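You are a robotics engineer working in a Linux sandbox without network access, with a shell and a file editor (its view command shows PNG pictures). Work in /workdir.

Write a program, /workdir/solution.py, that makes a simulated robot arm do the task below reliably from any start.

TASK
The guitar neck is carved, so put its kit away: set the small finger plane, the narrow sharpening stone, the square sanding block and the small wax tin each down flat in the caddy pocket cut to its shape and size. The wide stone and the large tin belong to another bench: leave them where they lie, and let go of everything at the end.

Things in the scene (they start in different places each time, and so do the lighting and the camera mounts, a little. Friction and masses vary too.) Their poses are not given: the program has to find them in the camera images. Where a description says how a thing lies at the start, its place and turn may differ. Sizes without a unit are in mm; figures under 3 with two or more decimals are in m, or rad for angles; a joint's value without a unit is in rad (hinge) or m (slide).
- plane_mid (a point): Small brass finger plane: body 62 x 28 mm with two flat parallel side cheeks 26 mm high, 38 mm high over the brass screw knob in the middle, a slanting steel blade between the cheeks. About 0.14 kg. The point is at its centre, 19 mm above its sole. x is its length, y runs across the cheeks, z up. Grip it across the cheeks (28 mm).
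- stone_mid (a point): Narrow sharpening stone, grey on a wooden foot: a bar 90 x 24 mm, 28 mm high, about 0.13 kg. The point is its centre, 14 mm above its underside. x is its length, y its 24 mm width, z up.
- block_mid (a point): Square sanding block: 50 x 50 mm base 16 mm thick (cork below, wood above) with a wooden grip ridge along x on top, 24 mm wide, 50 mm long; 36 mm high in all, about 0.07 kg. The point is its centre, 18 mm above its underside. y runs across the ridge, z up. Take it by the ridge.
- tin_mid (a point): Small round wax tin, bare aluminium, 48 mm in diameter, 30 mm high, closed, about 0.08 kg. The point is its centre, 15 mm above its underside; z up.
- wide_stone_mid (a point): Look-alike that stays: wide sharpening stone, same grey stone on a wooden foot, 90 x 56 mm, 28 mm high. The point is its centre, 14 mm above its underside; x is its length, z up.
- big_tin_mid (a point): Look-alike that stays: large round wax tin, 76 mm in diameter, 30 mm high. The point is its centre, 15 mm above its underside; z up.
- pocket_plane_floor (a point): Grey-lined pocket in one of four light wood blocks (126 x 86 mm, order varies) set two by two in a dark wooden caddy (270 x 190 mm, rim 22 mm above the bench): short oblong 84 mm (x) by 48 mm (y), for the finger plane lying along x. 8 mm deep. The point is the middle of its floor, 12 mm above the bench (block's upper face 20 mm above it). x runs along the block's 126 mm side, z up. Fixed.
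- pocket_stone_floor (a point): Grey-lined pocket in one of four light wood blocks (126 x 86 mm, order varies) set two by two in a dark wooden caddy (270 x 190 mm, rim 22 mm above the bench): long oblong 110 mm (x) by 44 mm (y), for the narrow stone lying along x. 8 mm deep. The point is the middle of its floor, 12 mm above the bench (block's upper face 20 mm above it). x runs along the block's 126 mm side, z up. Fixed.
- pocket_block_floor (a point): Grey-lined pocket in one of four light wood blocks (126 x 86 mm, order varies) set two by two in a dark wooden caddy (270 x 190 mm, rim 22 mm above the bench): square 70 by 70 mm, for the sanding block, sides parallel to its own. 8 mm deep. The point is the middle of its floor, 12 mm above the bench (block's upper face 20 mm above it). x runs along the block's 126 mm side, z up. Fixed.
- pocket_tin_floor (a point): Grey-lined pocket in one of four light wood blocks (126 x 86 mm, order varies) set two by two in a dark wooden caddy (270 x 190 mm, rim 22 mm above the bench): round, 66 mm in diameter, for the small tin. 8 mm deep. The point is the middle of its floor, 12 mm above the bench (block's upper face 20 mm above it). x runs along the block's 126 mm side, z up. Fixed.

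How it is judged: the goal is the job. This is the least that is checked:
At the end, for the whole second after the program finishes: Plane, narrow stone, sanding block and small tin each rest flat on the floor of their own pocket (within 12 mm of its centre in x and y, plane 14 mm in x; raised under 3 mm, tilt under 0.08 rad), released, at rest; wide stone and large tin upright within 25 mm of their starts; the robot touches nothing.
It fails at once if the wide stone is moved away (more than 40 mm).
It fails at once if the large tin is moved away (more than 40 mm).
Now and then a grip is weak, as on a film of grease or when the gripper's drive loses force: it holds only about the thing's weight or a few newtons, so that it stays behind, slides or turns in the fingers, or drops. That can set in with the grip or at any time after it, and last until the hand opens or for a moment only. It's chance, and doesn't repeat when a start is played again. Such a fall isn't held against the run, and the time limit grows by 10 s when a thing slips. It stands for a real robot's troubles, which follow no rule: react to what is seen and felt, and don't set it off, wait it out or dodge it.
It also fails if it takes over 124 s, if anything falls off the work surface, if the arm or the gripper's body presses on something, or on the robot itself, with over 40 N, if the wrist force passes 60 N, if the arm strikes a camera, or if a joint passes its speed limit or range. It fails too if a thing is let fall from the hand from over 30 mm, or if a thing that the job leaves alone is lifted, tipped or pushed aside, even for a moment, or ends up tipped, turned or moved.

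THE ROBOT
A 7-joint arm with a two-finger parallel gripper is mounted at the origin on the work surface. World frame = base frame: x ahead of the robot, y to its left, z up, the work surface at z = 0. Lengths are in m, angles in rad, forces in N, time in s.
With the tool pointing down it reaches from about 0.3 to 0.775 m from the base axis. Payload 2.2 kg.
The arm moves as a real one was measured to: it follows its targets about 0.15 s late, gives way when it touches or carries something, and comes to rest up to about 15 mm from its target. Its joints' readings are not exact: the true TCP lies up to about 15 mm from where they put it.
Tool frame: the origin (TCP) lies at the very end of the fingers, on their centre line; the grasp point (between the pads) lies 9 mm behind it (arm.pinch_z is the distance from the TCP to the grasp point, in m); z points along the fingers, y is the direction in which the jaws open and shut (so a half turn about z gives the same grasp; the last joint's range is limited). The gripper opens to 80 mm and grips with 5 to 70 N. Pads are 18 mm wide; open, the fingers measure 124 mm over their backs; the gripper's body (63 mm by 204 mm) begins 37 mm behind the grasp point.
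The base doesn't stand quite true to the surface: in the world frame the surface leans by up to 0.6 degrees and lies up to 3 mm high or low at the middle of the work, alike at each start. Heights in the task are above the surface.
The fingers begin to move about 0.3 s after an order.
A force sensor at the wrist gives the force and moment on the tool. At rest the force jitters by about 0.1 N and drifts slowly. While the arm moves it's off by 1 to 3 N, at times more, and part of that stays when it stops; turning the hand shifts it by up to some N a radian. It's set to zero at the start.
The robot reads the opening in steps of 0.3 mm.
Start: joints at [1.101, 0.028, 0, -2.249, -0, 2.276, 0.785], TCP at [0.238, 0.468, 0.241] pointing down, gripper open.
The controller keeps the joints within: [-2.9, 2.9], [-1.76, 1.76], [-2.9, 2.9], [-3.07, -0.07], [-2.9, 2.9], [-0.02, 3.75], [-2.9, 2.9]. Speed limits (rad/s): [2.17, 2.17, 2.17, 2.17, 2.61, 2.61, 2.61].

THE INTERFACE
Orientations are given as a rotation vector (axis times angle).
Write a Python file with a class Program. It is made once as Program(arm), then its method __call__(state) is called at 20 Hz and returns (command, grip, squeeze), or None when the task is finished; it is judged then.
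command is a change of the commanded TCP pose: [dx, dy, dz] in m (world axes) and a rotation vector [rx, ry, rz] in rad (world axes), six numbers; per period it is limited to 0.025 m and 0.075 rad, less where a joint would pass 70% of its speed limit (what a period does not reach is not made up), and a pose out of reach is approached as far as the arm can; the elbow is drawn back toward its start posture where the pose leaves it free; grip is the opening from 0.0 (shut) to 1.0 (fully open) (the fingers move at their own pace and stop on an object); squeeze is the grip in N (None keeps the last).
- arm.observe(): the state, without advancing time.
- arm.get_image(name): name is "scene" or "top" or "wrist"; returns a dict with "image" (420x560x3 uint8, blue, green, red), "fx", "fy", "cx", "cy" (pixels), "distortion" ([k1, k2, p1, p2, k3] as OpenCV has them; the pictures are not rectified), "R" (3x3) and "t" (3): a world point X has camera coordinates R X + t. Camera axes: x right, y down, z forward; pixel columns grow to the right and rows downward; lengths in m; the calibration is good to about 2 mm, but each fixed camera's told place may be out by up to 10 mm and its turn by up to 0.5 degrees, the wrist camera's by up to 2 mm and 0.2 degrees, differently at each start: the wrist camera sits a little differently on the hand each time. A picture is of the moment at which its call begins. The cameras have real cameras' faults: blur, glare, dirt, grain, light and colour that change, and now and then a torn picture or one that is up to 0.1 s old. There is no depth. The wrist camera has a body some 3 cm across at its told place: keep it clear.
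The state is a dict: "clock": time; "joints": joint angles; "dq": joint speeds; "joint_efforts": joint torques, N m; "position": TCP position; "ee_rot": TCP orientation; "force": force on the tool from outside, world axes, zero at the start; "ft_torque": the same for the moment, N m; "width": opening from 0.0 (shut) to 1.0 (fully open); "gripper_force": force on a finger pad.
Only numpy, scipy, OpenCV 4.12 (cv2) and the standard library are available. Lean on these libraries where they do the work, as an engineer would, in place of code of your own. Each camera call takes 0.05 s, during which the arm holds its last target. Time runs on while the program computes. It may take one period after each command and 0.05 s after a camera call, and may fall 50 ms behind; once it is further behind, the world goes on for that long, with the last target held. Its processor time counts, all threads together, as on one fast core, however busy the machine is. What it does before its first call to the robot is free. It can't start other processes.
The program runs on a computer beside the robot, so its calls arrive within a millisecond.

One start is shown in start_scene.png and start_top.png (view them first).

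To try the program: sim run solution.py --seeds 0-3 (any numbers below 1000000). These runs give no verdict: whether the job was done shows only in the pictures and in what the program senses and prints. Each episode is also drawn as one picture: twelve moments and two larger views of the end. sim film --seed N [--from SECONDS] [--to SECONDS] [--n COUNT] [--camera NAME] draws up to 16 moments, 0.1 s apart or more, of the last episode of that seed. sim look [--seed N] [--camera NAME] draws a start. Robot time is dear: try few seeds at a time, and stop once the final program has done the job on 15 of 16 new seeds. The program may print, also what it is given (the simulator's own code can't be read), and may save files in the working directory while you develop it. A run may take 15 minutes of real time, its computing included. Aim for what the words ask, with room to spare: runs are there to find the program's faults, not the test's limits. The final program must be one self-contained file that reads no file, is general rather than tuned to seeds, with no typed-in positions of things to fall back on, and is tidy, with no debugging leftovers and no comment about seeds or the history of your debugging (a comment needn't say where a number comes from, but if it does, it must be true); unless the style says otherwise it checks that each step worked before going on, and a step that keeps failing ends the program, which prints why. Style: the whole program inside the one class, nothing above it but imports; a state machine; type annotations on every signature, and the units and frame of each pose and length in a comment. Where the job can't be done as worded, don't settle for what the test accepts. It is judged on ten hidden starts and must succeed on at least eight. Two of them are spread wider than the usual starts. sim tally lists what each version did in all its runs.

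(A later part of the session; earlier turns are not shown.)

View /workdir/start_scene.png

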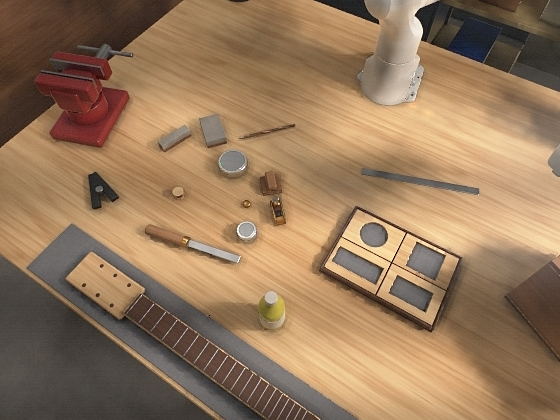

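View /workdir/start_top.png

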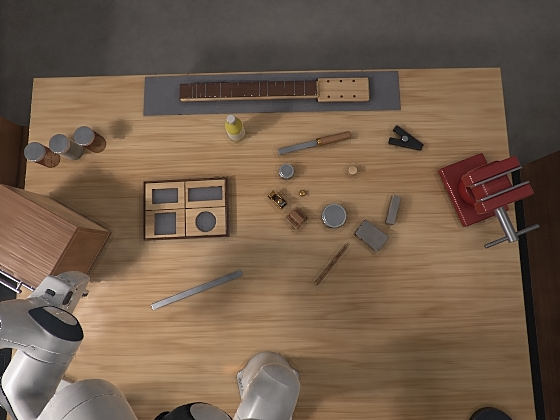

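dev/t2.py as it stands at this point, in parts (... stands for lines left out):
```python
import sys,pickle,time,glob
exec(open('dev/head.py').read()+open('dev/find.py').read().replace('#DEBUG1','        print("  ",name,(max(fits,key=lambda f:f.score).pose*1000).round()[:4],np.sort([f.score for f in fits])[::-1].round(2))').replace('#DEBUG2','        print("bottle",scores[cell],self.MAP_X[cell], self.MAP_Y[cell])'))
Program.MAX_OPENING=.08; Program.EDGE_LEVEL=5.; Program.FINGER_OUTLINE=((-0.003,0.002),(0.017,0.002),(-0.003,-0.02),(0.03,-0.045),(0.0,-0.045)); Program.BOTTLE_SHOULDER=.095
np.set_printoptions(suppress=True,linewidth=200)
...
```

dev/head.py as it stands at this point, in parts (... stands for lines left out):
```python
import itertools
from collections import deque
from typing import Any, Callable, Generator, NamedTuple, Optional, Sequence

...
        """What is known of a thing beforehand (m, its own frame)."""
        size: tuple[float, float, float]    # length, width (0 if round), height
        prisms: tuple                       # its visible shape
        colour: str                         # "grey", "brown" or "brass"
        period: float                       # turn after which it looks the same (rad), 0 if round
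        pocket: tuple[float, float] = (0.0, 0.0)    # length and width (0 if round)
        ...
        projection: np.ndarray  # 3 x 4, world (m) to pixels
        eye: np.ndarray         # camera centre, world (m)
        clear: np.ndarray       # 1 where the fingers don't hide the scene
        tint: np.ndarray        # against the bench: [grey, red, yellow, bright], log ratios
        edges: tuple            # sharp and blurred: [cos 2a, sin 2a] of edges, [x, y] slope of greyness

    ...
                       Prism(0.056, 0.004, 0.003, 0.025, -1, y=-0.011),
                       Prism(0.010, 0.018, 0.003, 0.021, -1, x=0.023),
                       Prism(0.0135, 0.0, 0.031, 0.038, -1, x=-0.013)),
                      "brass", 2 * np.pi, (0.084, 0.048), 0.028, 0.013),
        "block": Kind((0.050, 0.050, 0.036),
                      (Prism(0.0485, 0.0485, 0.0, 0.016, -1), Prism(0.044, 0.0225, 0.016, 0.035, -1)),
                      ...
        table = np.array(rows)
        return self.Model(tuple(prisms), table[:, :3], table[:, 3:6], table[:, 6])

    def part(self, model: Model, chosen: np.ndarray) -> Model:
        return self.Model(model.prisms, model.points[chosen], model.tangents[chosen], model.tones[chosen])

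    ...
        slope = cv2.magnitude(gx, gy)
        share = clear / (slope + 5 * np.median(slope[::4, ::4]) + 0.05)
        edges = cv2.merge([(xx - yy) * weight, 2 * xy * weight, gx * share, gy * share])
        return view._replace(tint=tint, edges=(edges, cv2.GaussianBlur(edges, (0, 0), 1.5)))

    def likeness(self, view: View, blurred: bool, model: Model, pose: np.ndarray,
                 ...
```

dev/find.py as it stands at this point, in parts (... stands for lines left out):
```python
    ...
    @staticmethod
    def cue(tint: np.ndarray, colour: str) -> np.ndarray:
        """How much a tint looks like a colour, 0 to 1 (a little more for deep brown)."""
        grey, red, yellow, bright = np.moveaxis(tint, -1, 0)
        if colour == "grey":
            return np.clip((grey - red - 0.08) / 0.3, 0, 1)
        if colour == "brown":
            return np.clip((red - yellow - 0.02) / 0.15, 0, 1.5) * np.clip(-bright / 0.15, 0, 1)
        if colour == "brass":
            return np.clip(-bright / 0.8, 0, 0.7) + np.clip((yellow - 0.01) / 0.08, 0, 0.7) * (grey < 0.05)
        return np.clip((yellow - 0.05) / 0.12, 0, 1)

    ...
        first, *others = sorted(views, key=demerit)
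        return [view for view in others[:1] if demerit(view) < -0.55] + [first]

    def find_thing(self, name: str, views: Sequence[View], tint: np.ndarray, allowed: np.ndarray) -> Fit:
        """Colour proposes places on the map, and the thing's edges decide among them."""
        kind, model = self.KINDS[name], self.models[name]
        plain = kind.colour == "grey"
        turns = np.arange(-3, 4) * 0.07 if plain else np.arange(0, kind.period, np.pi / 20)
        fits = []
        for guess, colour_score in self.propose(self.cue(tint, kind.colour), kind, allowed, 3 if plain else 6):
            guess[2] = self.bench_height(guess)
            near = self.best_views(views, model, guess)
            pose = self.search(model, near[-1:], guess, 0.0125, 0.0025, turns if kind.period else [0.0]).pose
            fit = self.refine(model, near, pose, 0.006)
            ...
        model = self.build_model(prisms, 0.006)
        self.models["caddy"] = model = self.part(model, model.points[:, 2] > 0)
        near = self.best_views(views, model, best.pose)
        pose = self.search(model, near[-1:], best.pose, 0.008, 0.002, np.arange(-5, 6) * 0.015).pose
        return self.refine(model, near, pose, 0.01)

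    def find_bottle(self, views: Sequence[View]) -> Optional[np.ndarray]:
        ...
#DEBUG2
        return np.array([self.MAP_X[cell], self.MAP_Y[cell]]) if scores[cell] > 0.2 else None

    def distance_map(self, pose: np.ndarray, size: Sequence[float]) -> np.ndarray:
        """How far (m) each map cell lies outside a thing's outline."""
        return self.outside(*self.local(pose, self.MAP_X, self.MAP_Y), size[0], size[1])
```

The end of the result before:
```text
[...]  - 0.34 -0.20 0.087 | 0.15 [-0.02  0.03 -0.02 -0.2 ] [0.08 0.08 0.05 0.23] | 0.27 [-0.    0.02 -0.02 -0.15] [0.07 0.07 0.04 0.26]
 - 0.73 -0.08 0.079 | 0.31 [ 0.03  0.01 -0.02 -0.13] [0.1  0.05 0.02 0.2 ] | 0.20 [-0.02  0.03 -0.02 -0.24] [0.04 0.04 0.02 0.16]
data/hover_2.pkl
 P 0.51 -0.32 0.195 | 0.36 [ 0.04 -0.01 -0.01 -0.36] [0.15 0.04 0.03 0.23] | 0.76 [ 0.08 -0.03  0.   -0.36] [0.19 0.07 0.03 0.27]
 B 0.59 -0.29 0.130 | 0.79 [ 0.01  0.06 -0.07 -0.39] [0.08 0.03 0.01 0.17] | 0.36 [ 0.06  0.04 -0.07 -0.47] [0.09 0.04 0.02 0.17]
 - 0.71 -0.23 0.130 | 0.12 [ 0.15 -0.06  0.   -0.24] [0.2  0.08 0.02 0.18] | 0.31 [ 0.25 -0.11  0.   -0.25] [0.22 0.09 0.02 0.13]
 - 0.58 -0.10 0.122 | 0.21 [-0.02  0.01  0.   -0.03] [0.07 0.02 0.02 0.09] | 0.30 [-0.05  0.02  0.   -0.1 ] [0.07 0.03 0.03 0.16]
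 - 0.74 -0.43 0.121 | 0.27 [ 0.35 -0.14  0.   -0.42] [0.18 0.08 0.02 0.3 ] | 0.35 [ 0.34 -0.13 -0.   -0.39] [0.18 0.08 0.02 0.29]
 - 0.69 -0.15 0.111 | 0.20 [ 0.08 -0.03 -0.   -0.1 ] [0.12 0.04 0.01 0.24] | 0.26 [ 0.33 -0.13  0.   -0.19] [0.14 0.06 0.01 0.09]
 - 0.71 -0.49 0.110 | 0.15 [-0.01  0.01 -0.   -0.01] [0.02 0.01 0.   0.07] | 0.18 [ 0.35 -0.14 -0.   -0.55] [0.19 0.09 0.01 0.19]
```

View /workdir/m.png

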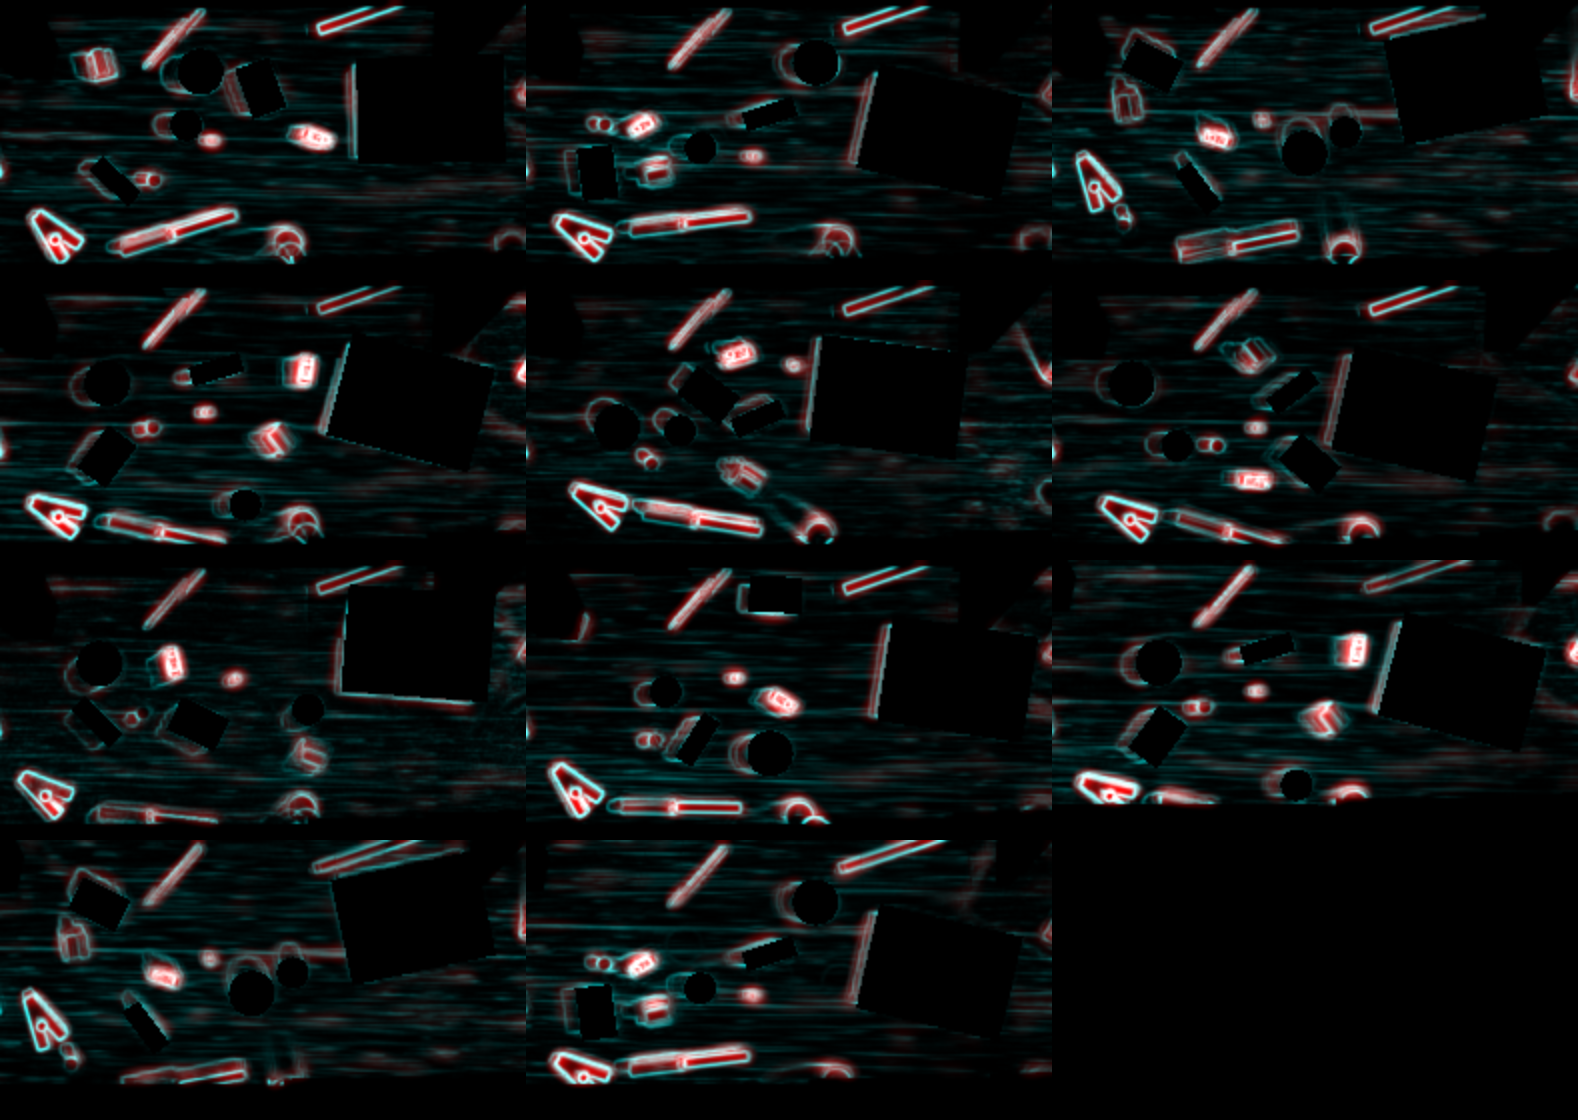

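```bash
cd /workdir; python3 - <<'E'
s=open('dev/head.py').read()+open('dev/find.py').read()
def rep(a,b):
    global s
    assert s.count(a)==1,a
    s=s.replace(a,b)
rep('#DEBUG1\n',''); rep('#DEBUG2\n','')
rep('''#INIT
''','''    # The hand (m, TCP frame) and the tall bottle that its body must miss (m)
    MAX_OPENING = 0.080
    FINGER_OUTLINE = ((-0.003, 0.002), (0.017, 0.002), (-0.003, -0.02), (0.03, -0.045), (0.0, -0.045))
    PAD_WIDTH = 0.018
    BODY_SIZE = (0.063, 0.204)
    BODY_HEIGHT = 0.046                 # of the body's underside above the TCP
    CAMERA_AHEAD, CAMERA_RADIUS = 0.083, 0.035
    BOTTLE_RADIUS, BOTTLE_SHOULDER, BOTTLE_TOP = 0.028, 0.095, 0.140

    # TCP poses (m, rad, world) from which the wrist camera looks straight down over the arm's reach
    SURVEY_PITCH = -0.38
    SURVEY_HEIGHT = 0.32
    SURVEY_STOPS = ((0.43, 0.25), (0.41, -0.02), (0.41, -0.30), (0.56, -0.29), (0.56, 0.01))
    TRAVEL_HEIGHT = 0.15                # of the empty hand's TCP above the bench (m)
    CLOSE_HEIGHT = 0.06                 # of the TCP above a thing's underside for a close look (m)
    JAW_MARGIN = 0.009                  # between each open pad and the thing (m)

    PERIOD = 0.05                       # s
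    SQUEEZE = 30.0                      # N
    EDGE_LEVEL = 5.0                    # an edge this many times as strong as the grain counts half
    MIN_SCORE = 0.35                    # of a fit that is believed
    MAX_TRIES = 5                       # at one thing, or at the survey

    def __init__(self, arm: Any) -> None:
        self.arm = arm
        self.models = {name: self.build_model(kind.prisms, 0.003) for name, kind in self.KINDS.items()}
        self.now = arm.observe()

        rotation = Rotation.from_rotvec(self.now["ee_rot"])
        self.goal = self.hand_pose()                        # hand pose being steered to, world
        self.trail = deque([self.goal] * 4, maxlen=4)       # goals of the last periods
        self.sent = (np.array(self.now["position"]), rotation)  # commanded TCP pose, world
        self.trim = np.zeros(6)                             # added to the goal (m, rad, world axes)
        self.opening = self.MAX_OPENING                     # m

        self.views: list[Program.View] = []                 # of the last survey
        self.things: dict[str, np.ndarray] = {}             # poses, world
        self.caddy = np.zeros(5)                            # pose, world
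        self.pocket_offsets: dict[str, np.ndarray] = {}     # x and y (m), caddy frame
        self.bottle: Optional[np.ndarray] = None            # x and y (m), world
        self.clutter = np.zeros(self.MAP_X.shape)           # 0 on bare bench, up to 1 on things
        self.heights: list[tuple] = []                      # bench x, y, z (m, world) and weight
        self.false_leads: list[np.ndarray] = []             # poses (world) that a close look refuted

        self.todo = list(self.KIT)
        self.name = self.todo[0]                            # the thing being put away
        self.held = np.zeros(5)                             # its pose in the level frame of the TCP
        self.held_width = 0.0                               # m
        self.tries: Counter = Counter()
        self.reason = ""

        self.states: dict[str, Callable[[], Program.State]] = {
            "survey": self.survey, "approach": self.approach, "grasp": self.grasp, "lift": self.lift,
            "set back": self.set_back, "carry": self.carry, "lower": self.lower, "release": self.release,
            "recover": self.recover, "inspect": self.inspect, "give up": self.give_up}
        self.state = "survey"
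        self.running = self.survey()

    def __call__(self, state: dict) -> Optional[Command]:
        """Runs the present state for one period; a state that ends names the next."""
        self.now = state
        while self.state != "end":
            try:
                return next(self.running)
            except StopIteration as ended:
                self.state = ended.value
                if self.state != "end":
                    self.running = self.states[self.state]()
        return None

    # ------------------------------------------------------------------ states

    def survey(self) -> State:
        """Looks over the bench for the caddy, the things still to be put away and what is in the way."""
        if self.out_of_tries("survey"):
            return "give up"
        self.opening = self.MAX_OPENING
        overhead = self.prepare(self.arm.get_image("top"), None)
        yield from self.rise()
        self.views = []
        for x, y in self.SURVEY_STOPS:
            yield from self.move(np.array([x, y, self.SURVEY_HEIGHT, 0.0, self.SURVEY_PITCH]), 0.28)
            yield from self.settle(0.01)
            self.views.append(self.look())

        if not self.things:
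            self.bottle = self.find_bottle([overhead] + self.views)
            caddy = self.find_caddy(self.views)
            if caddy.score < self.MIN_SCORE:
                self.reason = "the caddy was not found"
                return "survey"
            self.caddy = caddy.pose
            self.heights = [(*caddy.pose[:3], 1.0)]
        tint = self.mosaic(self.views, self.caddy[2] + 0.025)
        self.clutter = self.cue(tint, "busy")
        for name in ("wide stone", "large tin", "tin", "stone", "plane", "block"):
            if name not in self.things:
                fit = self.find_thing(name, tint)
                if fit.score < self.MIN_SCORE:
                    self.reason = f"the {name} was not found"
                    return "survey"
                self.things[name] = fit.pose
                if self.KINDS[name].colour == "grey":
                    self.heights.append((*fit.pose[:3], 0.5))
        for name in self.todo:
            self.clutter[self.distance_map(self.things[name], self.KINDS[name].size) < 0.008] = 0
        return "approach"

    def approach(self) -> State:
        """Comes over the next thing with the jaws lined up, measuring it from two heights."""
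        self.name = name = self.todo[0]
        if self.out_of_tries(name):
            return "give up"
        kind, pose = self.KINDS[name], self.things[name]
        yaw, skew, clearance = self.choose_grasp(pose)
        if clearance < 0:
            self.reason = f"the bottle leaves no room for the hand at the {name}"
            return "give up"
        self.opening = min(self.MAX_OPENING, 2 * self.JAW_MARGIN + self.PAD_WIDTH * abs(np.tan(skew))
                           + kind.grip_width / np.cos(skew))
        yield from self.rise()
        yield from self.move(np.r_[pose[:2], self.bench_height(pose) + self.TRAVEL_HEIGHT, yaw, 0], 0.28)
        yield from self.settle(0.004)
        far = self.look()
        fit = self.measure(name, [far], pose, 0.015, True)
        if fit.score < self.MIN_SCORE:
            self.reason = f"the {name} is not where it seemed to be"
            self.false_leads.append(self.things.pop(name))
            fit = self.find_thing(name, self.mosaic(self.views, self.caddy[2] + 0.025))
            if fit.score < self.MIN_SCORE:
                self.false_leads.clear()
                return "survey"
            self.things[name] = fit.pose
            return "approach"
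        self.things[name] = fit.pose
        if abs(self.wrap(fit.pose[3] - pose[3], min(kind.period, np.pi))) > 0.3:
            self.reason = f"the {name} does not lie as it seemed to"
            return "approach"

        yaw += self.wrap(fit.pose[3] - pose[3], min(kind.period, np.pi))
        yield from self.move(np.r_[fit.pose[:2], fit.pose[2] + self.CLOSE_HEIGHT, yaw, 0], 0.09)
        yield from self.settle(0.002)
        near = self.measure(name, [self.look()], fit.pose, 0.006, False)
        if near.score < self.MIN_SCORE:
            self.reason = f"the {name} cannot be made out from close by"
            return "approach"
        self.things[name] = near.pose
        if self.in_pocket(name):
            return self.tick_off()
        if kind.colour == "grey" and not self.on_caddy(near.pose):
            self.heights.append((*near.pose[:3], 4.0))
        yaw += self.wrap(near.pose[3] - fit.pose[3], min(kind.period, np.pi))
        yield from self.move(np.r_[near.pose[:2], self.goal[2], yaw, 0], 0.05, 0.2)
        return "grasp"

    def grasp(self) -> State:
        """Goes down around the thing and closes on it."""
        kind, pose = self.KINDS[self.name], self.things[self.name]
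        down = np.r_[self.goal[:2], pose[2] + kind.grip_height, self.goal[3:]]
        if not (yield from self.move(down, 0.035, stop=self.pressing(7.0))):
            self.reason = f"the fingers met something on the way down to the {self.name}"
            return "approach"
        yield from self.settle(0.0012)
        yield from self.work_jaws(0.0)
        self.held_width = self.width()
        if abs(self.held_width - kind.grip_width) > 0.008:
            self.reason = f"the jaws did not close on the {self.name}'s sides"
            yield from self.work_jaws(max(self.held_width, kind.grip_width) + 2 * self.JAW_MARGIN)
            return "approach"
        hand = self.hand_pose()
        along, _ = self.local(hand, *pose[:2])
        self.held = np.array([along, 0, pose[2] - hand[2], pose[3] - hand[3], 0])
        self.held[3] -= self.wrap(self.held[3], np.pi)
        self.held = self.measure_held(self.look(), 0.002)
        return "lift"

    def lift(self) -> State:
        """Lifts the thing clear and makes sure that it has come along and sits as it did."""
        up = np.r_[self.goal[:2], self.goal[2] + 0.03, self.goal[3:]]
        if (yield from self.move(up, 0.04, stop=self.dropped)):
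            yield from self.settle(0.004)
            held = self.measure_held(self.look(), 0.008)
            if not self.dropped():
                if np.linalg.norm(held[:3] - self.held[:3]) < 0.005 and abs(held[4] - self.held[4]) < 0.15:
                    return "carry"
                self.held = held
                return "set back"
        self.reason = f"the {self.name} slipped out as it was lifted"
        print(self.reason)
        yield from self.work_jaws(self.held_width + 2 * self.JAW_MARGIN)
        return "approach"

    def set_back(self) -> State:
        """Puts a thing that is sliding in the fingers back where it was, to be gripped afresh."""
        self.reason = f"the {self.name} slid in the fingers"
        print(self.reason)
        yield from self.touch_down(self.things[self.name][2] + self.KINDS[self.name].grip_height)
        yield from self.work_jaws(self.held_width + 2 * self.JAW_MARGIN)
        return "approach"

    def carry(self) -> State:
        """Takes the thing to its pocket, low and around whatever it would disturb by falling."""
        end = self.place_pose(self.goal[3])
        bend, height = self.plan_route(end)
        start = np.r_[self.goal[:2], height, self.goal[3:]]
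        end[2] = bend[2] = height
        length = np.linalg.norm(np.diff(self.curve(start, bend, end, np.linspace(0, 1, 20))[:, :2], axis=0),
                                axis=1).sum()
        duration = max(length / 0.17, abs(end[3] - start[3]) / 0.8, 0.8)
        arrived = ((yield from self.move(start, 0.06, 0.4, self.dropped))
                   and (yield from self.follow(lambda u: self.curve(start, bend, end, u), duration,
                                               self.dropped)))
        return "lower" if arrived else "recover"

    def lower(self) -> State:
        """Measures the pocket and the thing in one picture, then lowers the one into the other."""
        yield from self.settle(0.003)
        view = self.look()
        if self.dropped():
            return "recover"
        self.held = self.measure_held(view, 0.008)
        self.measure_caddy(view)
        seated = self.place_pose(self.goal[3])
        above = seated + [0, 0, 0.016, 0, 0]
        pressing = self.pressing(7.0)
        if (yield from self.move(above, 0.035, stop=lambda: self.dropped() or pressing())):
            yield from self.settle(0.0012)
            yield from self.touch_down(seated[2])
        if self.dropped():
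            return "recover"
        self.things[self.name] = self.held_pose()
        return "release"

    def release(self) -> State:
        """Lets go, draws back and looks whether the thing lies in its pocket."""
        yield from self.work_jaws(self.held_width + 0.014)
        pose = self.things[self.name]
        pose[2], pose[4] = self.caddy[2] + self.POCKET_FLOOR, 0.0
        yield from self.move(np.r_[self.goal[:2], pose[2] + 0.075, self.goal[3:]], 0.07)
        yield from self.settle(0.004)
        view = self.look()
        self.measure_caddy(view)
        fit = self.measure(self.name, [view], pose, 0.015, False)
        self.reason = f"the {self.name} did not come to lie in its pocket"
        if fit.score < self.MIN_SCORE:
            return "recover"
        self.things[self.name] = fit.pose
        return self.tick_off() if self.in_pocket(self.name) else "approach"

    def recover(self) -> State:
        """Looks for a fallen thing, first below where it was lost and then all over the bench."""
        self.reason = f"the {self.name} was lost on the way to its pocket"
        print(self.reason)
        model, spot = self.models[self.name], self.held_pose()
        del self.things[self.name]
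        self.opening = self.MAX_OPENING
        yield from self.move(np.r_[spot[:2], self.goal[2], self.goal[3:]], 0.1, 0.4)
        yield from self.rise()
        yield from self.settle(0.004)
        view = self.look()
        period = self.KINDS[self.name].period
        turns = np.arange(0, period, np.pi / 24) if period else [0.0]
        fits = []
        for dx, dy in itertools.product((-0.04, 0.0, 0.04), repeat=2):
            guess = np.r_[spot[0] + dx, spot[1] + dy, 0, spot[3], 0]
            guess[2] = self.support_height(guess)
            fits.append(self.search(self.part(model, slice(None, None, 3)), [view], guess, 0.021, 0.003, turns))
        free = [fit for fit in fits if self.room_map(self.name)[self.cell(fit.pose)]]
        fits = [self.measure(self.name, [view], fit.pose, 0.004, False)
                for fit in sorted(free, key=lambda fit: -fit.score)[:3]]
        best = max(fits, key=lambda fit: fit.score, default=None)
        if best is None or best.score < self.MIN_SCORE:
            return "survey"
        self.things[self.name] = best.pose
        return "approach"

    def inspect(self) -> State:
        """Draws the hand clear and checks, from above, that all four lie in their pockets."""
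        yield from self.rise()
        print("the kit is put away")
        return "end"

    def give_up(self) -> State:
        """Draws the empty hand clear and ends the program."""
        print(f"giving up: {self.reason}")
        yield from self.rise()
        return "end"

    def out_of_tries(self, step: str) -> bool:
        self.tries[step] += 1
        return self.tries[step] > self.MAX_TRIES

    def tick_off(self) -> str:
        """Counts the present thing as put away and names the next state."""
        self.todo.remove(self.name)
        return "approach" if self.todo else "inspect"

    # ------------------------------------------------------------------ motion

    def hand_pose(self) -> np.ndarray:
        """The hand's pose (world) as the arm reads it, taken as level."""
        x_axis = Rotation.from_rotvec(self.now["ee_rot"]).apply([1.0, 0.0, 0.0])
        return np.r_[self.now["position"], np.arctan2(x_axis[1], x_axis[0]), 0.0]

    def width(self) -> float:
        """The gap between the pads (m)."""
        return self.now["width"] * self.MAX_OPENING

    def dropped(self) -> bool:
        return self.width() < self.held_width - 0.008

    def pressing(self, limit: float) -> Callable[[], bool]:
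        """A test for the upward force on the hand having grown by `limit` (N) from now."""
        rest = self.now["force"][2]
        return lambda: self.now["force"][2] - rest > limit

    def hand_rotation(self, pose: np.ndarray) -> Rotation:
        return Rotation.from_euler("xyz", [np.pi, pose[4], pose[3]])

    def error(self, pose: np.ndarray) -> np.ndarray:
        """From where the hand is to a hand pose: shift (m) and rotation vector (rad), world axes."""
        turn = self.hand_rotation(pose) * Rotation.from_rotvec(self.now["ee_rot"]).inv()
        return np.r_[pose[:3] - self.now["position"], turn.as_rotvec()]

    def command(self, pose: np.ndarray, trimmed: Any = 1.0) -> Command:
        """One period's command toward a hand pose (world).

        While the hand moves slowly, what it lacks of the goal of 0.15 s ago is integrated into a
        trim on the `trimmed` axes, which takes out the error that friction and load leave.
        """
        due = self.trail[0]
        if np.linalg.norm(pose[:3] - due[:3]) < 0.014 and np.abs(pose[3:] - due[3:]).max() < 0.05:
            limit = np.repeat([0.03, 0.12], 3)
            self.trim = np.clip(self.trim + 0.13 * trimmed * self.error(due), -limit, limit)
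        self.goal = pose
        self.trail.append(pose)
        shift = pose[:3] + self.trim[:3] - self.sent[0]
        turn = (Rotation.from_rotvec(self.trim[3:]) * self.hand_rotation(pose) * self.sent[1].inv()).as_rotvec()
        shift /= max(1.0, np.linalg.norm(shift) / 0.024)
        turn /= max(1.0, np.linalg.norm(turn) / 0.072)
        self.sent = (self.sent[0] + shift, Rotation.from_rotvec(turn) * self.sent[1])
        return np.r_[shift, turn], min(1.0, self.opening / self.MAX_OPENING), self.SQUEEZE

    def follow(self, path: Callable[[float], np.ndarray], duration: float,
               stop: Optional[Callable[[], bool]]) -> Motion:
        """Eases along a path of hand poses (world); returns False if `stop` cut it short."""
        count = int(np.ceil(duration / self.PERIOD))
        for i in range(1, count + 1):
            yield self.command(path((1 - np.cos(np.pi * i / count)) / 2))
            if stop is not None and stop():
                return False
        return True

    def move(self, end: np.ndarray, speed: float, shortest: float = 0.6,
             stop: Optional[Callable[[], bool]] = None) -> Motion:
        """Goes straight to a hand pose (world) at a mean `speed` (m/s), in `shortest` s or more."""
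        start = self.goal
        duration = max(np.linalg.norm(end[:3] - start[:3]) / speed,
                       np.linalg.norm(end[3:] - start[3:]) / 0.88, shortest)
        return (yield from self.follow(lambda u: start + u * (end - start), duration, stop))

    def rise(self) -> Motion:
        """Goes straight up to the travelling height, unless it is there already."""
        height = self.caddy[2] + self.TRAVEL_HEIGHT
        if self.goal[2] < height - 0.01:
            yield from self.move(np.r_[self.goal[:2], height, self.goal[3:]], 0.12)

    def settle(self, tolerance: float) -> Motion:
        """Waits, for 1.2 s at most, until the hand is still and within `tolerance` (m) of its goal."""
        for _ in range(24):
            before = np.array(self.now["position"])
            yield self.command(self.goal)
            error = self.error(self.goal)
            if (np.linalg.norm(error[:3]) < tolerance and np.linalg.norm(error[3:]) < 10 * tolerance
                    and np.linalg.norm(self.now["position"] - before) < 0.0004
                    and np.abs(self.now["dq"]).max() < 0.03):
                return

    def work_jaws(self, opening: float) -> Motion:
        """Opens or closes the jaws (m) with the hand held still, and waits until they have stopped."""
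        self.opening = opening
        widths: deque = deque(maxlen=4)
        for i in range(40):
            yield self.command(self.goal, 0.0)
            widths.append(self.width())
            if i >= 10 and np.ptp(widths) < 0.0005:
                return

    def touch_down(self, height: float) -> Motion:
        """Creeps down until the held thing rests; `height` (m, world) is where the TCP should be then."""
        pressing = self.pressing(3.5)
        while self.goal[2] > height - 0.015 and not self.dropped():
            if pressing() and self.now["position"][2] < height + 0.025:
                return
            yield self.command(self.goal - [0, 0, 0.0009, 0, 0], np.array([1, 1, 0, 1, 1, 1]))

    # ------------------------------------------------------------------ planning

    def bench_height(self, pose: np.ndarray) -> float:
        """The bench's z (m, world) under a pose, from the measurements nearest to it."""
        x, y, z, weight = np.array(self.heights).T
        return float(np.average(z, weights=weight / (0.15 ** 2 + (x - pose[0]) ** 2 + (y - pose[1]) ** 2)))

    def on_caddy(self, pose: np.ndarray) -> bool:
        return self.outside(*self.local(self.caddy, *pose[:2]), *self.CADDY_SIZE) < 0.02

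    def support_height(self, pose: np.ndarray) -> float:
        """The likely z (m, world) of the underside of a thing at a pose's x and y."""
        if self.outside(*self.local(self.caddy, *pose[:2]), *self.CADDY_SIZE) < 0:
            return self.caddy[2] + (self.POCKET_FLOOR + self.INSERT_TOP) / 2
        return self.bench_height(pose)

    def pocket_pose(self, name: str) -> np.ndarray:
        """The pose (world) of a pocket's floor."""
        offset = np.r_[self.pocket_offsets[name], self.POCKET_FLOOR]
        return self.caddy + np.r_[self.turn(self.caddy) @ offset, 0, 0]

    def in_pocket(self, name: str) -> bool:
        """Whether a thing's whole outline lies inside its pocket's, with the thing down on the floor."""
        kind, pose, pocket = self.KINDS[name], self.things[name], self.pocket_pose(name)
        outline = self.build_model([self.Prism(*kind.size[:2], 0.0, 0.0)], 0.002).points
        x, y, _ = (outline @ self.turn(pose).T + pose[:3]).T
        return bool(self.outside(*self.local(pocket, x, y), *kind.pocket).max() < -0.002
                    and pose[2] < pocket[2] + 0.006)

    def held_pose(self) -> np.ndarray:
        """The pose (world) of the thing in the hand."""
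        hand = self.hand_pose()
        return hand + np.r_[self.turn(hand) @ self.held[:3], self.held[3:]]

    @staticmethod
    def wrist_allows(pose: np.ndarray, yaw: float) -> bool:
        """Whether the last joint stays well in range with the hand at a pose's x and y and this yaw."""
        return abs(np.pi / 4 + np.arctan2(pose[1], pose[0]) - yaw) < 2.55

    def bottle_clearance(self, x: Any, y: Any, yaw: Any) -> Any:
        """The gap (m) between the bottle and the body or camera of a low hand at x, y (m, world)."""
        if self.bottle is None:
            return np.ones_like(x)
        ahead, aside = self.local((x, y, 0, yaw), *self.bottle)
        body = np.hypot(np.maximum(np.abs(ahead) - self.BODY_SIZE[0] / 2, 0),
                        np.maximum(np.abs(aside) - self.BODY_SIZE[1] / 2, 0))
        camera = np.hypot(ahead - self.CAMERA_AHEAD, aside) - self.CAMERA_RADIUS
        return np.minimum(body, camera) - self.BOTTLE_RADIUS

    def obstacle_map(self) -> np.ndarray:
        """The clutter together with all known things but the present one: 0 free, 1 taken."""
        taken = [self.distance_map(pose, self.KINDS[name].size) < 0.003
                 for name, pose in self.things.items() if name != self.name]
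        return np.maximum(self.clutter, np.any(taken, axis=0))

    def choose_grasp(self, pose: np.ndarray) -> tuple[float, float, float]:
        """The hand's yaw, its skew to the thing (rad) and the room (m) that it leaves the bottle.

        A skew is taken only to miss an obstacle: the closing pads then turn the thing into line.
        """
        kind, obstacles = self.KINDS[self.name], self.obstacle_map()
        if kind.period:
            options = [(pose[3] + half_turns * np.pi + skew, skew) for half_turns in range(-5, 5)
                       for skew in np.arange(-5, 6) * 0.14]
        else:
            options = [(yaw, 0.0) for yaw in np.arange(-np.pi, 1.5 * np.pi, 0.13)]

        def cost(option: tuple[float, float]) -> float:
            yaw, skew = option
            ahead, aside = self.local((*pose[:3], yaw), self.MAP_X, self.MAP_Y)
            beyond = np.abs(aside) - kind.grip_width / 2
            fingers = (np.abs(ahead) < 0.016) & (beyond > 0.004) & (beyond < 0.034)
            turning = abs(yaw - self.goal[3]) + abs(self.place_yaw(yaw, np.pi * 0) - yaw)
            return (4 * obstacles[fingers].sum() / max(fingers.sum(), 1) + 3 * abs(skew) + 0.05 * turning
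                    + 150 * max(0.0, 0.022 - self.bottle_clearance(*pose[:2], yaw)))

        yaw, skew = min((option for option in options if self.wrist_allows(pose, option[0])), key=cost)
        return yaw, skew, float(self.bottle_clearance(*pose[:2], yaw))

    def place_yaw(self, yaw: float, held_yaw: float) -> float:
        """The hand yaw (rad) nearest to `yaw` that lines the held thing up with its pocket."""
        pocket, (length, width) = self.pocket_pose(self.name), self.KINDS[self.name].pocket
        step = np.pi if length > width > 0 else np.pi / 2
        options = [pocket[3] - held_yaw + count * step for count in range(-12, 13)]
        return min((option for option in options if self.wrist_allows(pocket, option)),
                   key=lambda option: abs(option - yaw))

    def place_pose(self, yaw: float) -> np.ndarray:
        """The hand pose (world), with a yaw near `yaw`, that seats the held thing in its pocket."""
        pose = np.r_[self.pocket_pose(self.name)[:3], self.place_yaw(yaw, self.held[3]), 0.0]
        pose[:3] -= self.turn(pose) @ self.held[:3]
        return pose

    @staticmethod
    def curve(start: np.ndarray, bend: np.ndarray, end: np.ndarray, u: Any) -> np.ndarray:
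        """Poses on a quadratic Bezier curve, for u from 0 to 1."""
        u = np.asarray(u)[..., None]
        return (1 - u) ** 2 * start + 2 * u * (1 - u) * bend + u ** 2 * end

    def plan_route(self, end: np.ndarray) -> tuple[np.ndarray, float]:
        """The control pose of the curve to the hand pose `end`, and the TCP's z on it (m, world)."""
        start = self.goal
        hazard = self.obstacle_map() * (self.distance_map(self.caddy, self.CADDY_SIZE) > 0.02)
        for name, pose in self.things.items():
            if name != self.name and self.on_caddy(pose):
                hazard[self.distance_map(pose, self.KINDS[name].size) < 0] = 0.5
        hazard = cv2.GaussianBlur(hazard, (0, 0), 0.025 / self.MAP_CELL)
        shifts = np.array([(x, y, 0, 0, 0) for x in np.arange(-12, 13) * 0.03 for y in np.arange(-6, 7) * 0.04])
        bends = (start + end) / 2 + shifts
        routes = self.curve(start, bends[:, None], end, np.linspace(0, 1, 40))
        x, y, yaw = routes[..., 0], routes[..., 1], routes[..., 3]
        strides = np.linalg.norm(np.gradient(routes[..., :2], axis=1), axis=2)
        room = self.bottle_clearance(x, y, yaw).min(axis=1)
        reach = np.hypot(x, y)
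        astray = (reach < min(0.36, reach[0, 0] - 0.01)) | (reach > max(0.72, reach[0, 0] + 0.005))
        astray |= (y > max(start[1], end[1]) + 0.02) | (y < min(start[1], end[1]) - 0.02)
        cost = (strides * (1 + 12 * hazard[self.cell((x, y))])).sum(axis=1)
        best = (cost + 30 * np.maximum(0, 0.025 - room) + 10 * astray.any(axis=1)).argmin()

        tops = [max(self.bench_height(start), self.caddy[2]) + 0.032]
        for name, pose in self.things.items():
            size = self.KINDS[name].size
            if name != self.name and self.outside(*self.local(pose, x[best], y[best]), *size[:2]).min() < 0.058:
                tops.append(pose[2] + size[2])
        height = max(tops) + 0.014 - self.held[2]
        if room[best] < 0.015:
            height = self.caddy[2] + self.BOTTLE_TOP + 0.015 - self.BODY_HEIGHT
        return bends[best], max(height, start[2])

    # ------------------------------------------------------------------ close looks

    def look(self) -> View:
        """A view from the wrist camera."""
        self.now = self.arm.observe()
        return self.prepare(self.arm.get_image("wrist"), self.now)

    def measure(self, name: str, views: Sequence[View], guess: np.ndarray, reach: float,
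                any_way_round: bool) -> Fit:
        """Fits a thing that lies within `reach` (m) of a guessed pose (world)."""
        kind, model, guess = self.KINDS[name], self.models[name], guess.copy()
        turns = np.arange(-4, 5) * 0.05 if kind.period else np.zeros(1)
        if any_way_round and kind.period:
            turns = np.arange(0, kind.period, np.pi / 32)
        if self.on_caddy(guess):
            doubt = 0.005
        else:
            guess[2], doubt = self.bench_height(guess), 0.006 if kind.colour == "grey" else 0.0012
        return self.refine(model, views, self.search(model, views, guess, reach, 0.0015, turns).pose, doubt)

    def measure_held(self, view: View, height_doubt: float) -> np.ndarray:
        """The pose of the held thing in the level frame of the TCP; as before if it can't be made out."""
        hand = self.hand_pose()
        fit = self.refine(self.models[self.name], [view], self.held_pose(), height_doubt, True)
        if fit.score < self.MIN_SCORE:
            return self.held
        held = np.r_[self.local(hand, *fit.pose[:2]), fit.pose[2:] - hand[2:]]
        if not self.KINDS[self.name].period:
            held[3] = 0.0
        return held

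    def measure_caddy(self, view: View) -> None:
        """Measures the caddy's pose again from where the hand now is."""
        model = self.models["caddy"]
        model = self.part(model, self.edges_in_view(model, self.caddy, view))
        pose = self.search(model, [view], self.caddy, 0.009, 0.0015, np.arange(-3, 4) * 0.01).pose
        fit = self.refine(model, [view], pose, 0.006)
        if fit.score > self.MIN_SCORE:
            self.caddy = fit.pose
            self.heights.append((*self.pocket_pose(self.name)[:2], fit.pose[2], 1.0))

''')
rep("from collections import deque","from collections import Counter, deque")
rep('''"brass", 2 * np.pi''','''"busy", 2 * np.pi''')
rep('''# "grey", "brown" or "brass"''','''# "grey", "brown", or "busy" if full of edges''')
rep("# against the bench: [grey, red, yellow, bright], log ratios","# [grey, red, yellow, bright] as log ratios to the bench, and [busy]")
rep("        return view._replace(tint=tint, edges","""        busy = cv2.GaussianBlur(edges[..., 0] ** 2 + edges[..., 1] ** 2, (0, 0), 1.5)
        return view._replace(tint=np.dstack([tint, busy]),
                             edges""")
rep("grey, red, yellow, bright = np","grey, red, yellow, bright, busy = np")
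rep('''        if colour == "brass":
            return np.clip(-bright / 0.8, 0, 0.7) + np.clip((yellow - 0.01) / 0.08, 0, 0.7) * (grey < 0.05)''','''        if colour == "busy":
            return np.clip(busy / 0.4, 0, 1)''')
rep("def find_thing(self, name: str, views: Sequence[View], tint: np.ndarray, allowed: np.ndarray)","def find_thing(self, name: str, tint: np.ndarray)")
rep("""        fits = []
        for guess, colour_score in self.propose(self.cue(tint, kind.colour), kind, allowed, 3 if plain else 6):""","""        allowed = self.room_map(name) & (self.distance_map(self.caddy, self.CADDY_SIZE) > 0.018)
        fits = []
        for guess, colour_score in self.propose(self.cue(tint, kind.colour), kind, allowed, 3 if plain else 5):""")
rep("near = self.best_views(views, model, guess)","near = self.best_views(self.views, model, guess)")
rep("""        pose = self.search(model, near[-1:], best.pose, 0.008, 0.002, np.arange(-5, 6) * 0.015).pose
        return self.refine(model, near, pose, 0.01)""","""        fits = [self.search(model, near[-1:], best.pose + [0, 0, z, 0, 0], 0.01, 0.002, np.arange(-4, 5) * 0.015)
                for z in (-0.012, -0.004, 0.004, 0.012)]
        return self.refine(model, near, max(fits, key=lambda fit: fit.score).pose, 0.01)""")
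rep("""    def distance_map(""","""    def room_map(self, name: str) -> np.ndarray:
        \"\"\"The map cells where a thing's middle can be: clear of other things and of false leads.\"\"\"
        gaps = [self.distance_map(pose, self.KINDS[other].size)
                for other, pose in self.things.items() if other != name]
        gaps += [self.distance_map(pose, (0.04, 0.0)) for pose in self.false_leads]
        return np.min(gaps + [np.ones_like(self.MAP_X)], axis=0) > 0.010

    def cell(self, pose: Sequence[Any]) -> tuple[Any, Any]:
        \"\"\"The map's row and column nearest to a pose's x and y (m, world).\"\"\"
        row, column = (np.clip(np.rint((value - grid[0, 0]) / self.MAP_CELL).astype(int), 0, count - 1)
                       for value, grid, count in zip(pose, (self.MAP_X, self.MAP_Y), self.MAP_X.shape))
        return row, column

    def distance_map(""")
rep("np.pi * 0","0.0")
rep("chosen: np.ndarray) -> Model","chosen: Any) -> Model")
open('solution.py','w').write(s.rstrip()+'\n')
E
cat > dev/wrap.py <<'E'


import pickle, time, os
Base = Program
class Program(Base):
    def __init__(s, arm):
        class A:
            def observe(a): return arm.observe()
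            def get_image(a, n):
                st=arm.observe(); d=arm.get_image(n); s.rec['shots'].append(dict(d,st=st,name=n,state=s.state,thing=s.name)); return d
        s.rec={'shots':[],'log':[],'fits':[]}; s.last=None
        np.set_printoptions(suppress=True,linewidth=200,precision=1)
        Base.__init__(s, A())
    def __call__(s, st):
        try: r=Base.__call__(s,st)
        except Exception:
            s.save(); raise
        s.rec['log'].append(dict(st,goal=s.goal,trim=s.trim,state=s.state,thing=s.name,opening=s.opening))
        if s.state!=s.last: s.say(f'-> {s.state} {s.name} w={s.width()*1000:.1f} err={s.error(s.goal)*1000} z={st["position"][2]*1000:.1f} F={st["force"]}'); s.last=s.state
        if r is None or (st['clock']>122 and len(s.rec['log'])%20==0): s.save()
        return r
    def say(s,t):
        s.rec.setdefault('text',[]).append(f'{s.now["clock"]:.1f} {t}')
    def save(s):
        if not hasattr(s,'fn'): s.fn='data/run_%d.pkl'%time.time_ns()
        s.rec['offs']=s.pocket_offsets; s.rec['bottle']=s.bottle
        pickle.dump(s.rec,open(s.fn,'wb')); print(s.fn,dict(s.tries))
    def note(s,what,name,f):
        s.rec['fits'].append((len(s.rec['shots'])-1,what,name,f.pose.copy(),f.score)); s.say(f'   {what} {name} {f.pose*[1000,1000,1000,57.3,57.3]} {f.score:.2f}')
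    def refine(s,*a,**k):
        s.lastfit=Base.refine(s,*a,**k); return s.lastfit
    def measure(s,name,*a,**k):
        f=Base.measure(s,name,*a,**k); s.note('measure',name,f); return f
    def find_thing(s,name,*a):
        f=Base.find_thing(s,name,*a); s.note('find',name,f); return f
    def find_caddy(s,*a):
        f=Base.find_caddy(s,*a); s.note('find','caddy',f); s.say(f'bottle {s.bottle*1000 if s.bottle is not None else None}'); return f
    def measure_caddy(s,*a):
        r=Base.measure_caddy(s,*a); s.note('caddy','caddy',s.lastfit); return r
    def measure_held(s,*a):
        h=Base.measure_held(s,*a); s.note('held',s.name,s.lastfit); s.say(f'      in hand {h*[1000,1000,1000,57.3,57.3]}'); return h
    def choose_grasp(s,*a):
        r=Base.choose_grasp(s,*a); s.say(f'   grasp {[round(float(x),3) for x in r]}'); return r
    def in_pocket(s,name):
        r=Base.in_pocket(s,name); p=s.pocket_pose(name); q=s.things[name]
        if s.on_caddy(q): s.say(f'   POCKET {name} {r} {np.r_[s.local(p,*q[:2]),q[2]-p[2]]*1000} {s.wrap(q[3]-p[3],np.pi/2)*57.3:.1f}')
        return r
E
cat > dev/run.sh <<'E'
#!/bin/bash
cd /workdir; cat solution.py dev/wrap.py > dev/logged.py; sim run dev/logged.py --seeds $1
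E
chmod +x dev/run.sh
cat > dev/show.py <<'E'
import sys,pickle,glob
sys.path.insert(0,'/workdir')
import cv2,numpy as np
from solution import Program
class Arm:
    def observe(s): return dict(position=np.zeros(3),ee_rot=np.array([np.pi,0,0]))
def draw(p,sh,name,pose,im=None):
    v=p.prepare(sh,sh['st'])
    K=np.array([[sh['fx'],0,sh['cx']],[0,sh['fy'],sh['cy']],[0,0,1]])
    if im is None: im=cv2.undistort(sh['image'],K,sh['distortion'])
    m=p.models[name]
    for u in p.project(v,(m.points@p.turn(pose).T+pose[:3])[p.edges_in_view(m,pose,v)]): cv2.circle(im,tuple(np.round(u).astype(int)),1,(255,0,0) if name!='caddy' else (0,200,0),-1)
    return im
def load(f):
    r=pickle.load(open(f,'rb')); p=Program(Arm()); p.pocket_offsets=r['offs']
    pr=[p.Prism(*p.CADDY_SIZE,0,.02)]
    for n,(a,b) in r['offs'].items(): pr+=[p.Prism(*p.INSERT_SIZE,0,.02,0,a,b),p.Prism(*p.KINDS[n].pocket,.012,.02,1,a,b,True)]
    m=p.build_model(pr,.006); p.models['caddy']=p.part(m,m.points[:,2]>0); return r,p
if __name__=='__main__':
    f=sys.argv[1] if len(sys.argv)>1 else sorted(glob.glob('data/run_*'))[-1]
    r,p=load(f); print('\n'.join(r['text'])); ims={}
    for i,what,name,pose,sc in r['fits']:
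        if what!='find': ims[i]=draw(p,r['shots'][i],name,pose,ims.get(i)); cv2.putText(ims[i],f"{i} {r['shots'][i]['state']} {r['shots'][i]['st']['clock']:.1f}",(90,40),0,.7,(0,0,0),2)
    L=[cv2.resize(v[10:,80:520],(330,308),interpolation=cv2.INTER_AREA) for v in ims.values()]
    while len(L)%6: L.append(L[0]*0)
    cv2.imwrite('m.png',np.vstack([np.hstack(L[i:i+6]) for i in range(0,len(L),6)]))
E
dev/run.sh 3; python3 dev/show.py
```

View /workdir/m.png

```text
seed 3: ran (55.73 s, 1.07 s of it while the program computed)
  peaks (forces smoothed over 0.04 s; joint_speed as a share of its limit): {'wrist_N': 37.97, 'joint_speed': 0.66}
  printed:
    giving up: the fingers met something on the way down to the stone
    data/run_1799221680898342071.pkl {'survey': 1, 'stone': 6}
seed 3 drawn, picture: /workdir/pics/film_13_3.png
1 run
0.0 -> survey stone w=80.1 err=[ 0.7 -0.7  0.3  3.6 -1.8 -3.7] z=239.7 F=[0. 0. 0.]
10.8    find caddy [486.8 309.9   8.3  91.2   0. ] 1.05
10.8 bottle [746.  26.]
10.8    find wide stone [444.1 -30.8   5.5  20.3   0. ] 1.75
10.8    find large tin [ 412.  -151.8    3.7    1.4    0. ] 1.59
10.8    find tin [ 518.1 -180.3    5.4    4.4    0. ] 1.57
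10.8    find stone [ 630.1 -322.1    3.2   47.3    0. ] 1.57
10.8    find plane [543.   79.1   4.7 249.2   0. ] 0.94
10.8    find block [ 395.4 -351.5    7.1  195.6    0. ] 1.19
10.8    grasp [0.826, 0.0, 0.23]
10.8 -> approach stone w=80.1 err=[ 2.   0.2 -1.6  0.8  0.8  5.9] z=321.0 F=[ 0.  -0.1 -0.4]
14.1    measure stone [ 632.2 -322.3    7.9   47.3    0. ] 1.27
16.3    measure stone [ 633.6 -320.8    6.9   47.5    0. ] 1.40
16.6 -> grasp stone w=42.0 err=[-0.2  2.1  1.5  0.5  0.4  3.9] z=66.2 F=[-0.2 -0.3 -0.1]
19.8    held stone [ 635.2 -320.9    7.8   47.4    2.2] 1.17
19.8       in hand [  0.4   0.4 -12.7  -0.1   2.2]
19.8 -> lift stone w=23.5 err=[-1.6  0.7  0.7  2.4  4.9 -0.1] z=20.5 F=[ 0.2 -0.1  0.1]
21.1    held stone [ 632.8 -319.8   36.5   47.7    2.5] 1.16
21.1       in hand [  0.5   0.3 -12.4   0.2   2.5]
21.1 -> carry stone w=23.5 err=[ 0.9 -0.3  2.7 -4.2 -7.7 -0. ] z=48.8 F=[-0.   0.1 -1.8]
25.0 -> lower stone w=23.5 err=[  3.5   2.1  -4.3  -1.5 -10.1  20.5] z=73.7 F=[-0.   0.4 -1.5]
25.7    held stone [534.6 245.1  53.4  92.3   2. ] 1.02
25.7       in hand [ -0.5  -0.8 -15.7   0.4   2. ]
25.7    caddy caddy [484.6 312.1   6.5  91.4   0. ] 0.91
28.8 -> release stone w=23.5 err=[ 1.5  0.6 -6.7 -0.7 -0.1  0. ] z=34.4 F=[-1.1 -0.2  2. ]
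31.0    caddy caddy [484.5 311.8   6.7  91.3   0. ] 0.98
31.0    measure stone [520.5 258.1  15.7  92.    0. ] 0.80
31.0    POCKET stone False [ 9.5  9.3 -3. ] 0.7
31.0    grasp [1.606, 0.0, 0.21]
31.0 -> approach stone w=37.5 err=[ 0.3  0.3  2.4  0.9  0.2 -0.1] z=92.1 F=[ 0.   0.2 -0. ]
32.4    measure stone [519.5 257.9  24.1  91.5   0. ] 0.99
33.8    measure stone [519.  257.6  26.   91.4   0. ] 0.88
33.8    POCKET stone False [ 8.9 10.7  7.3] 0.1
34.0 -> grasp stone w=42.0 err=[ -0.8  -0.5  -0.   -2.8  -0.1 -10.7] z=84.0 F=[-0.1  0.  -0. ]
35.3    grasp [1.595, 0.0, 0.21]
35.3 -> approach stone w=42.0 err=[-0.3  0.8 -6.9 -3.4  6.2  2.5] z=47.6 F=[-1.3 -1.6  7.1]
37.2    measure stone [519.4 258.5  26.2  91.5   0. ] 1.03
38.9    measure stone [519.  258.4  27.2  91.2   0. ] 0.96
38.9    POCKET stone False [ 9.8 10.7  8.4] -0.1
39.1 -> grasp stone w=42.0 err=[-1.2 -0.8  0.5 -2.3  0.4  3. ] z=85.6 F=[-0.   0.1  0.1]
43.6    grasp [1.592, 0.0, 0.21]
43.6 -> approach stone w=41.7 err=[  1.9  -2.9  -5.3  -1.9  13.2 -13.4] z=47.1 F=[-14.8  -4.7  33.5]
45.4    measure stone [519.2 258.8  26.7  91.4   0. ] 1.02
47.2    measure stone [518.9 260.5  28.8  91.6   0. ] 0.96
47.2    POCKET stone False [11.9 10.8 10.1] 0.3
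47.4 -> grasp stone w=42.0 err=[-1.1  0.9  0.4 -0.2  1.7  3.4] z=86.2 F=[-0.2  0.1 -0. ]
48.6    grasp [1.598, 0.0, 0.212]
48.6 -> approach stone w=42.0 err=[-0.2 -0.2 -2.9 -0.6  0.  -0.4] z=48.0 F=[-4.2 -3.1 15. ]
50.4    measure stone [519.2 258.6  25.9  91.2   0. ] 1.02
52.1    measure stone [518.9 260.3  28.3  91.6   0. ] 0.96
52.1    POCKET stone False [11.7 10.8  9.5] 0.3
52.4 -> grasp stone w=42.0 err=[-1.3  1.3  0.3 -1.4  1.3  3.6] z=85.4 F=[-0.1  0.1 -0.1]
53.5 -> give up stone w=42.0 err=[-0.3 -0.2 -3.3 -2.3 -0.1  1.3] z=47.8 F=[-4.7 -5.7 20.2]
54.4 -> end stone w=42.0 err=[-13.   -6.6   9.3 -18.   31.8   0.8] z=147.5 F=[ 0.2  0.7 -0.1]
```

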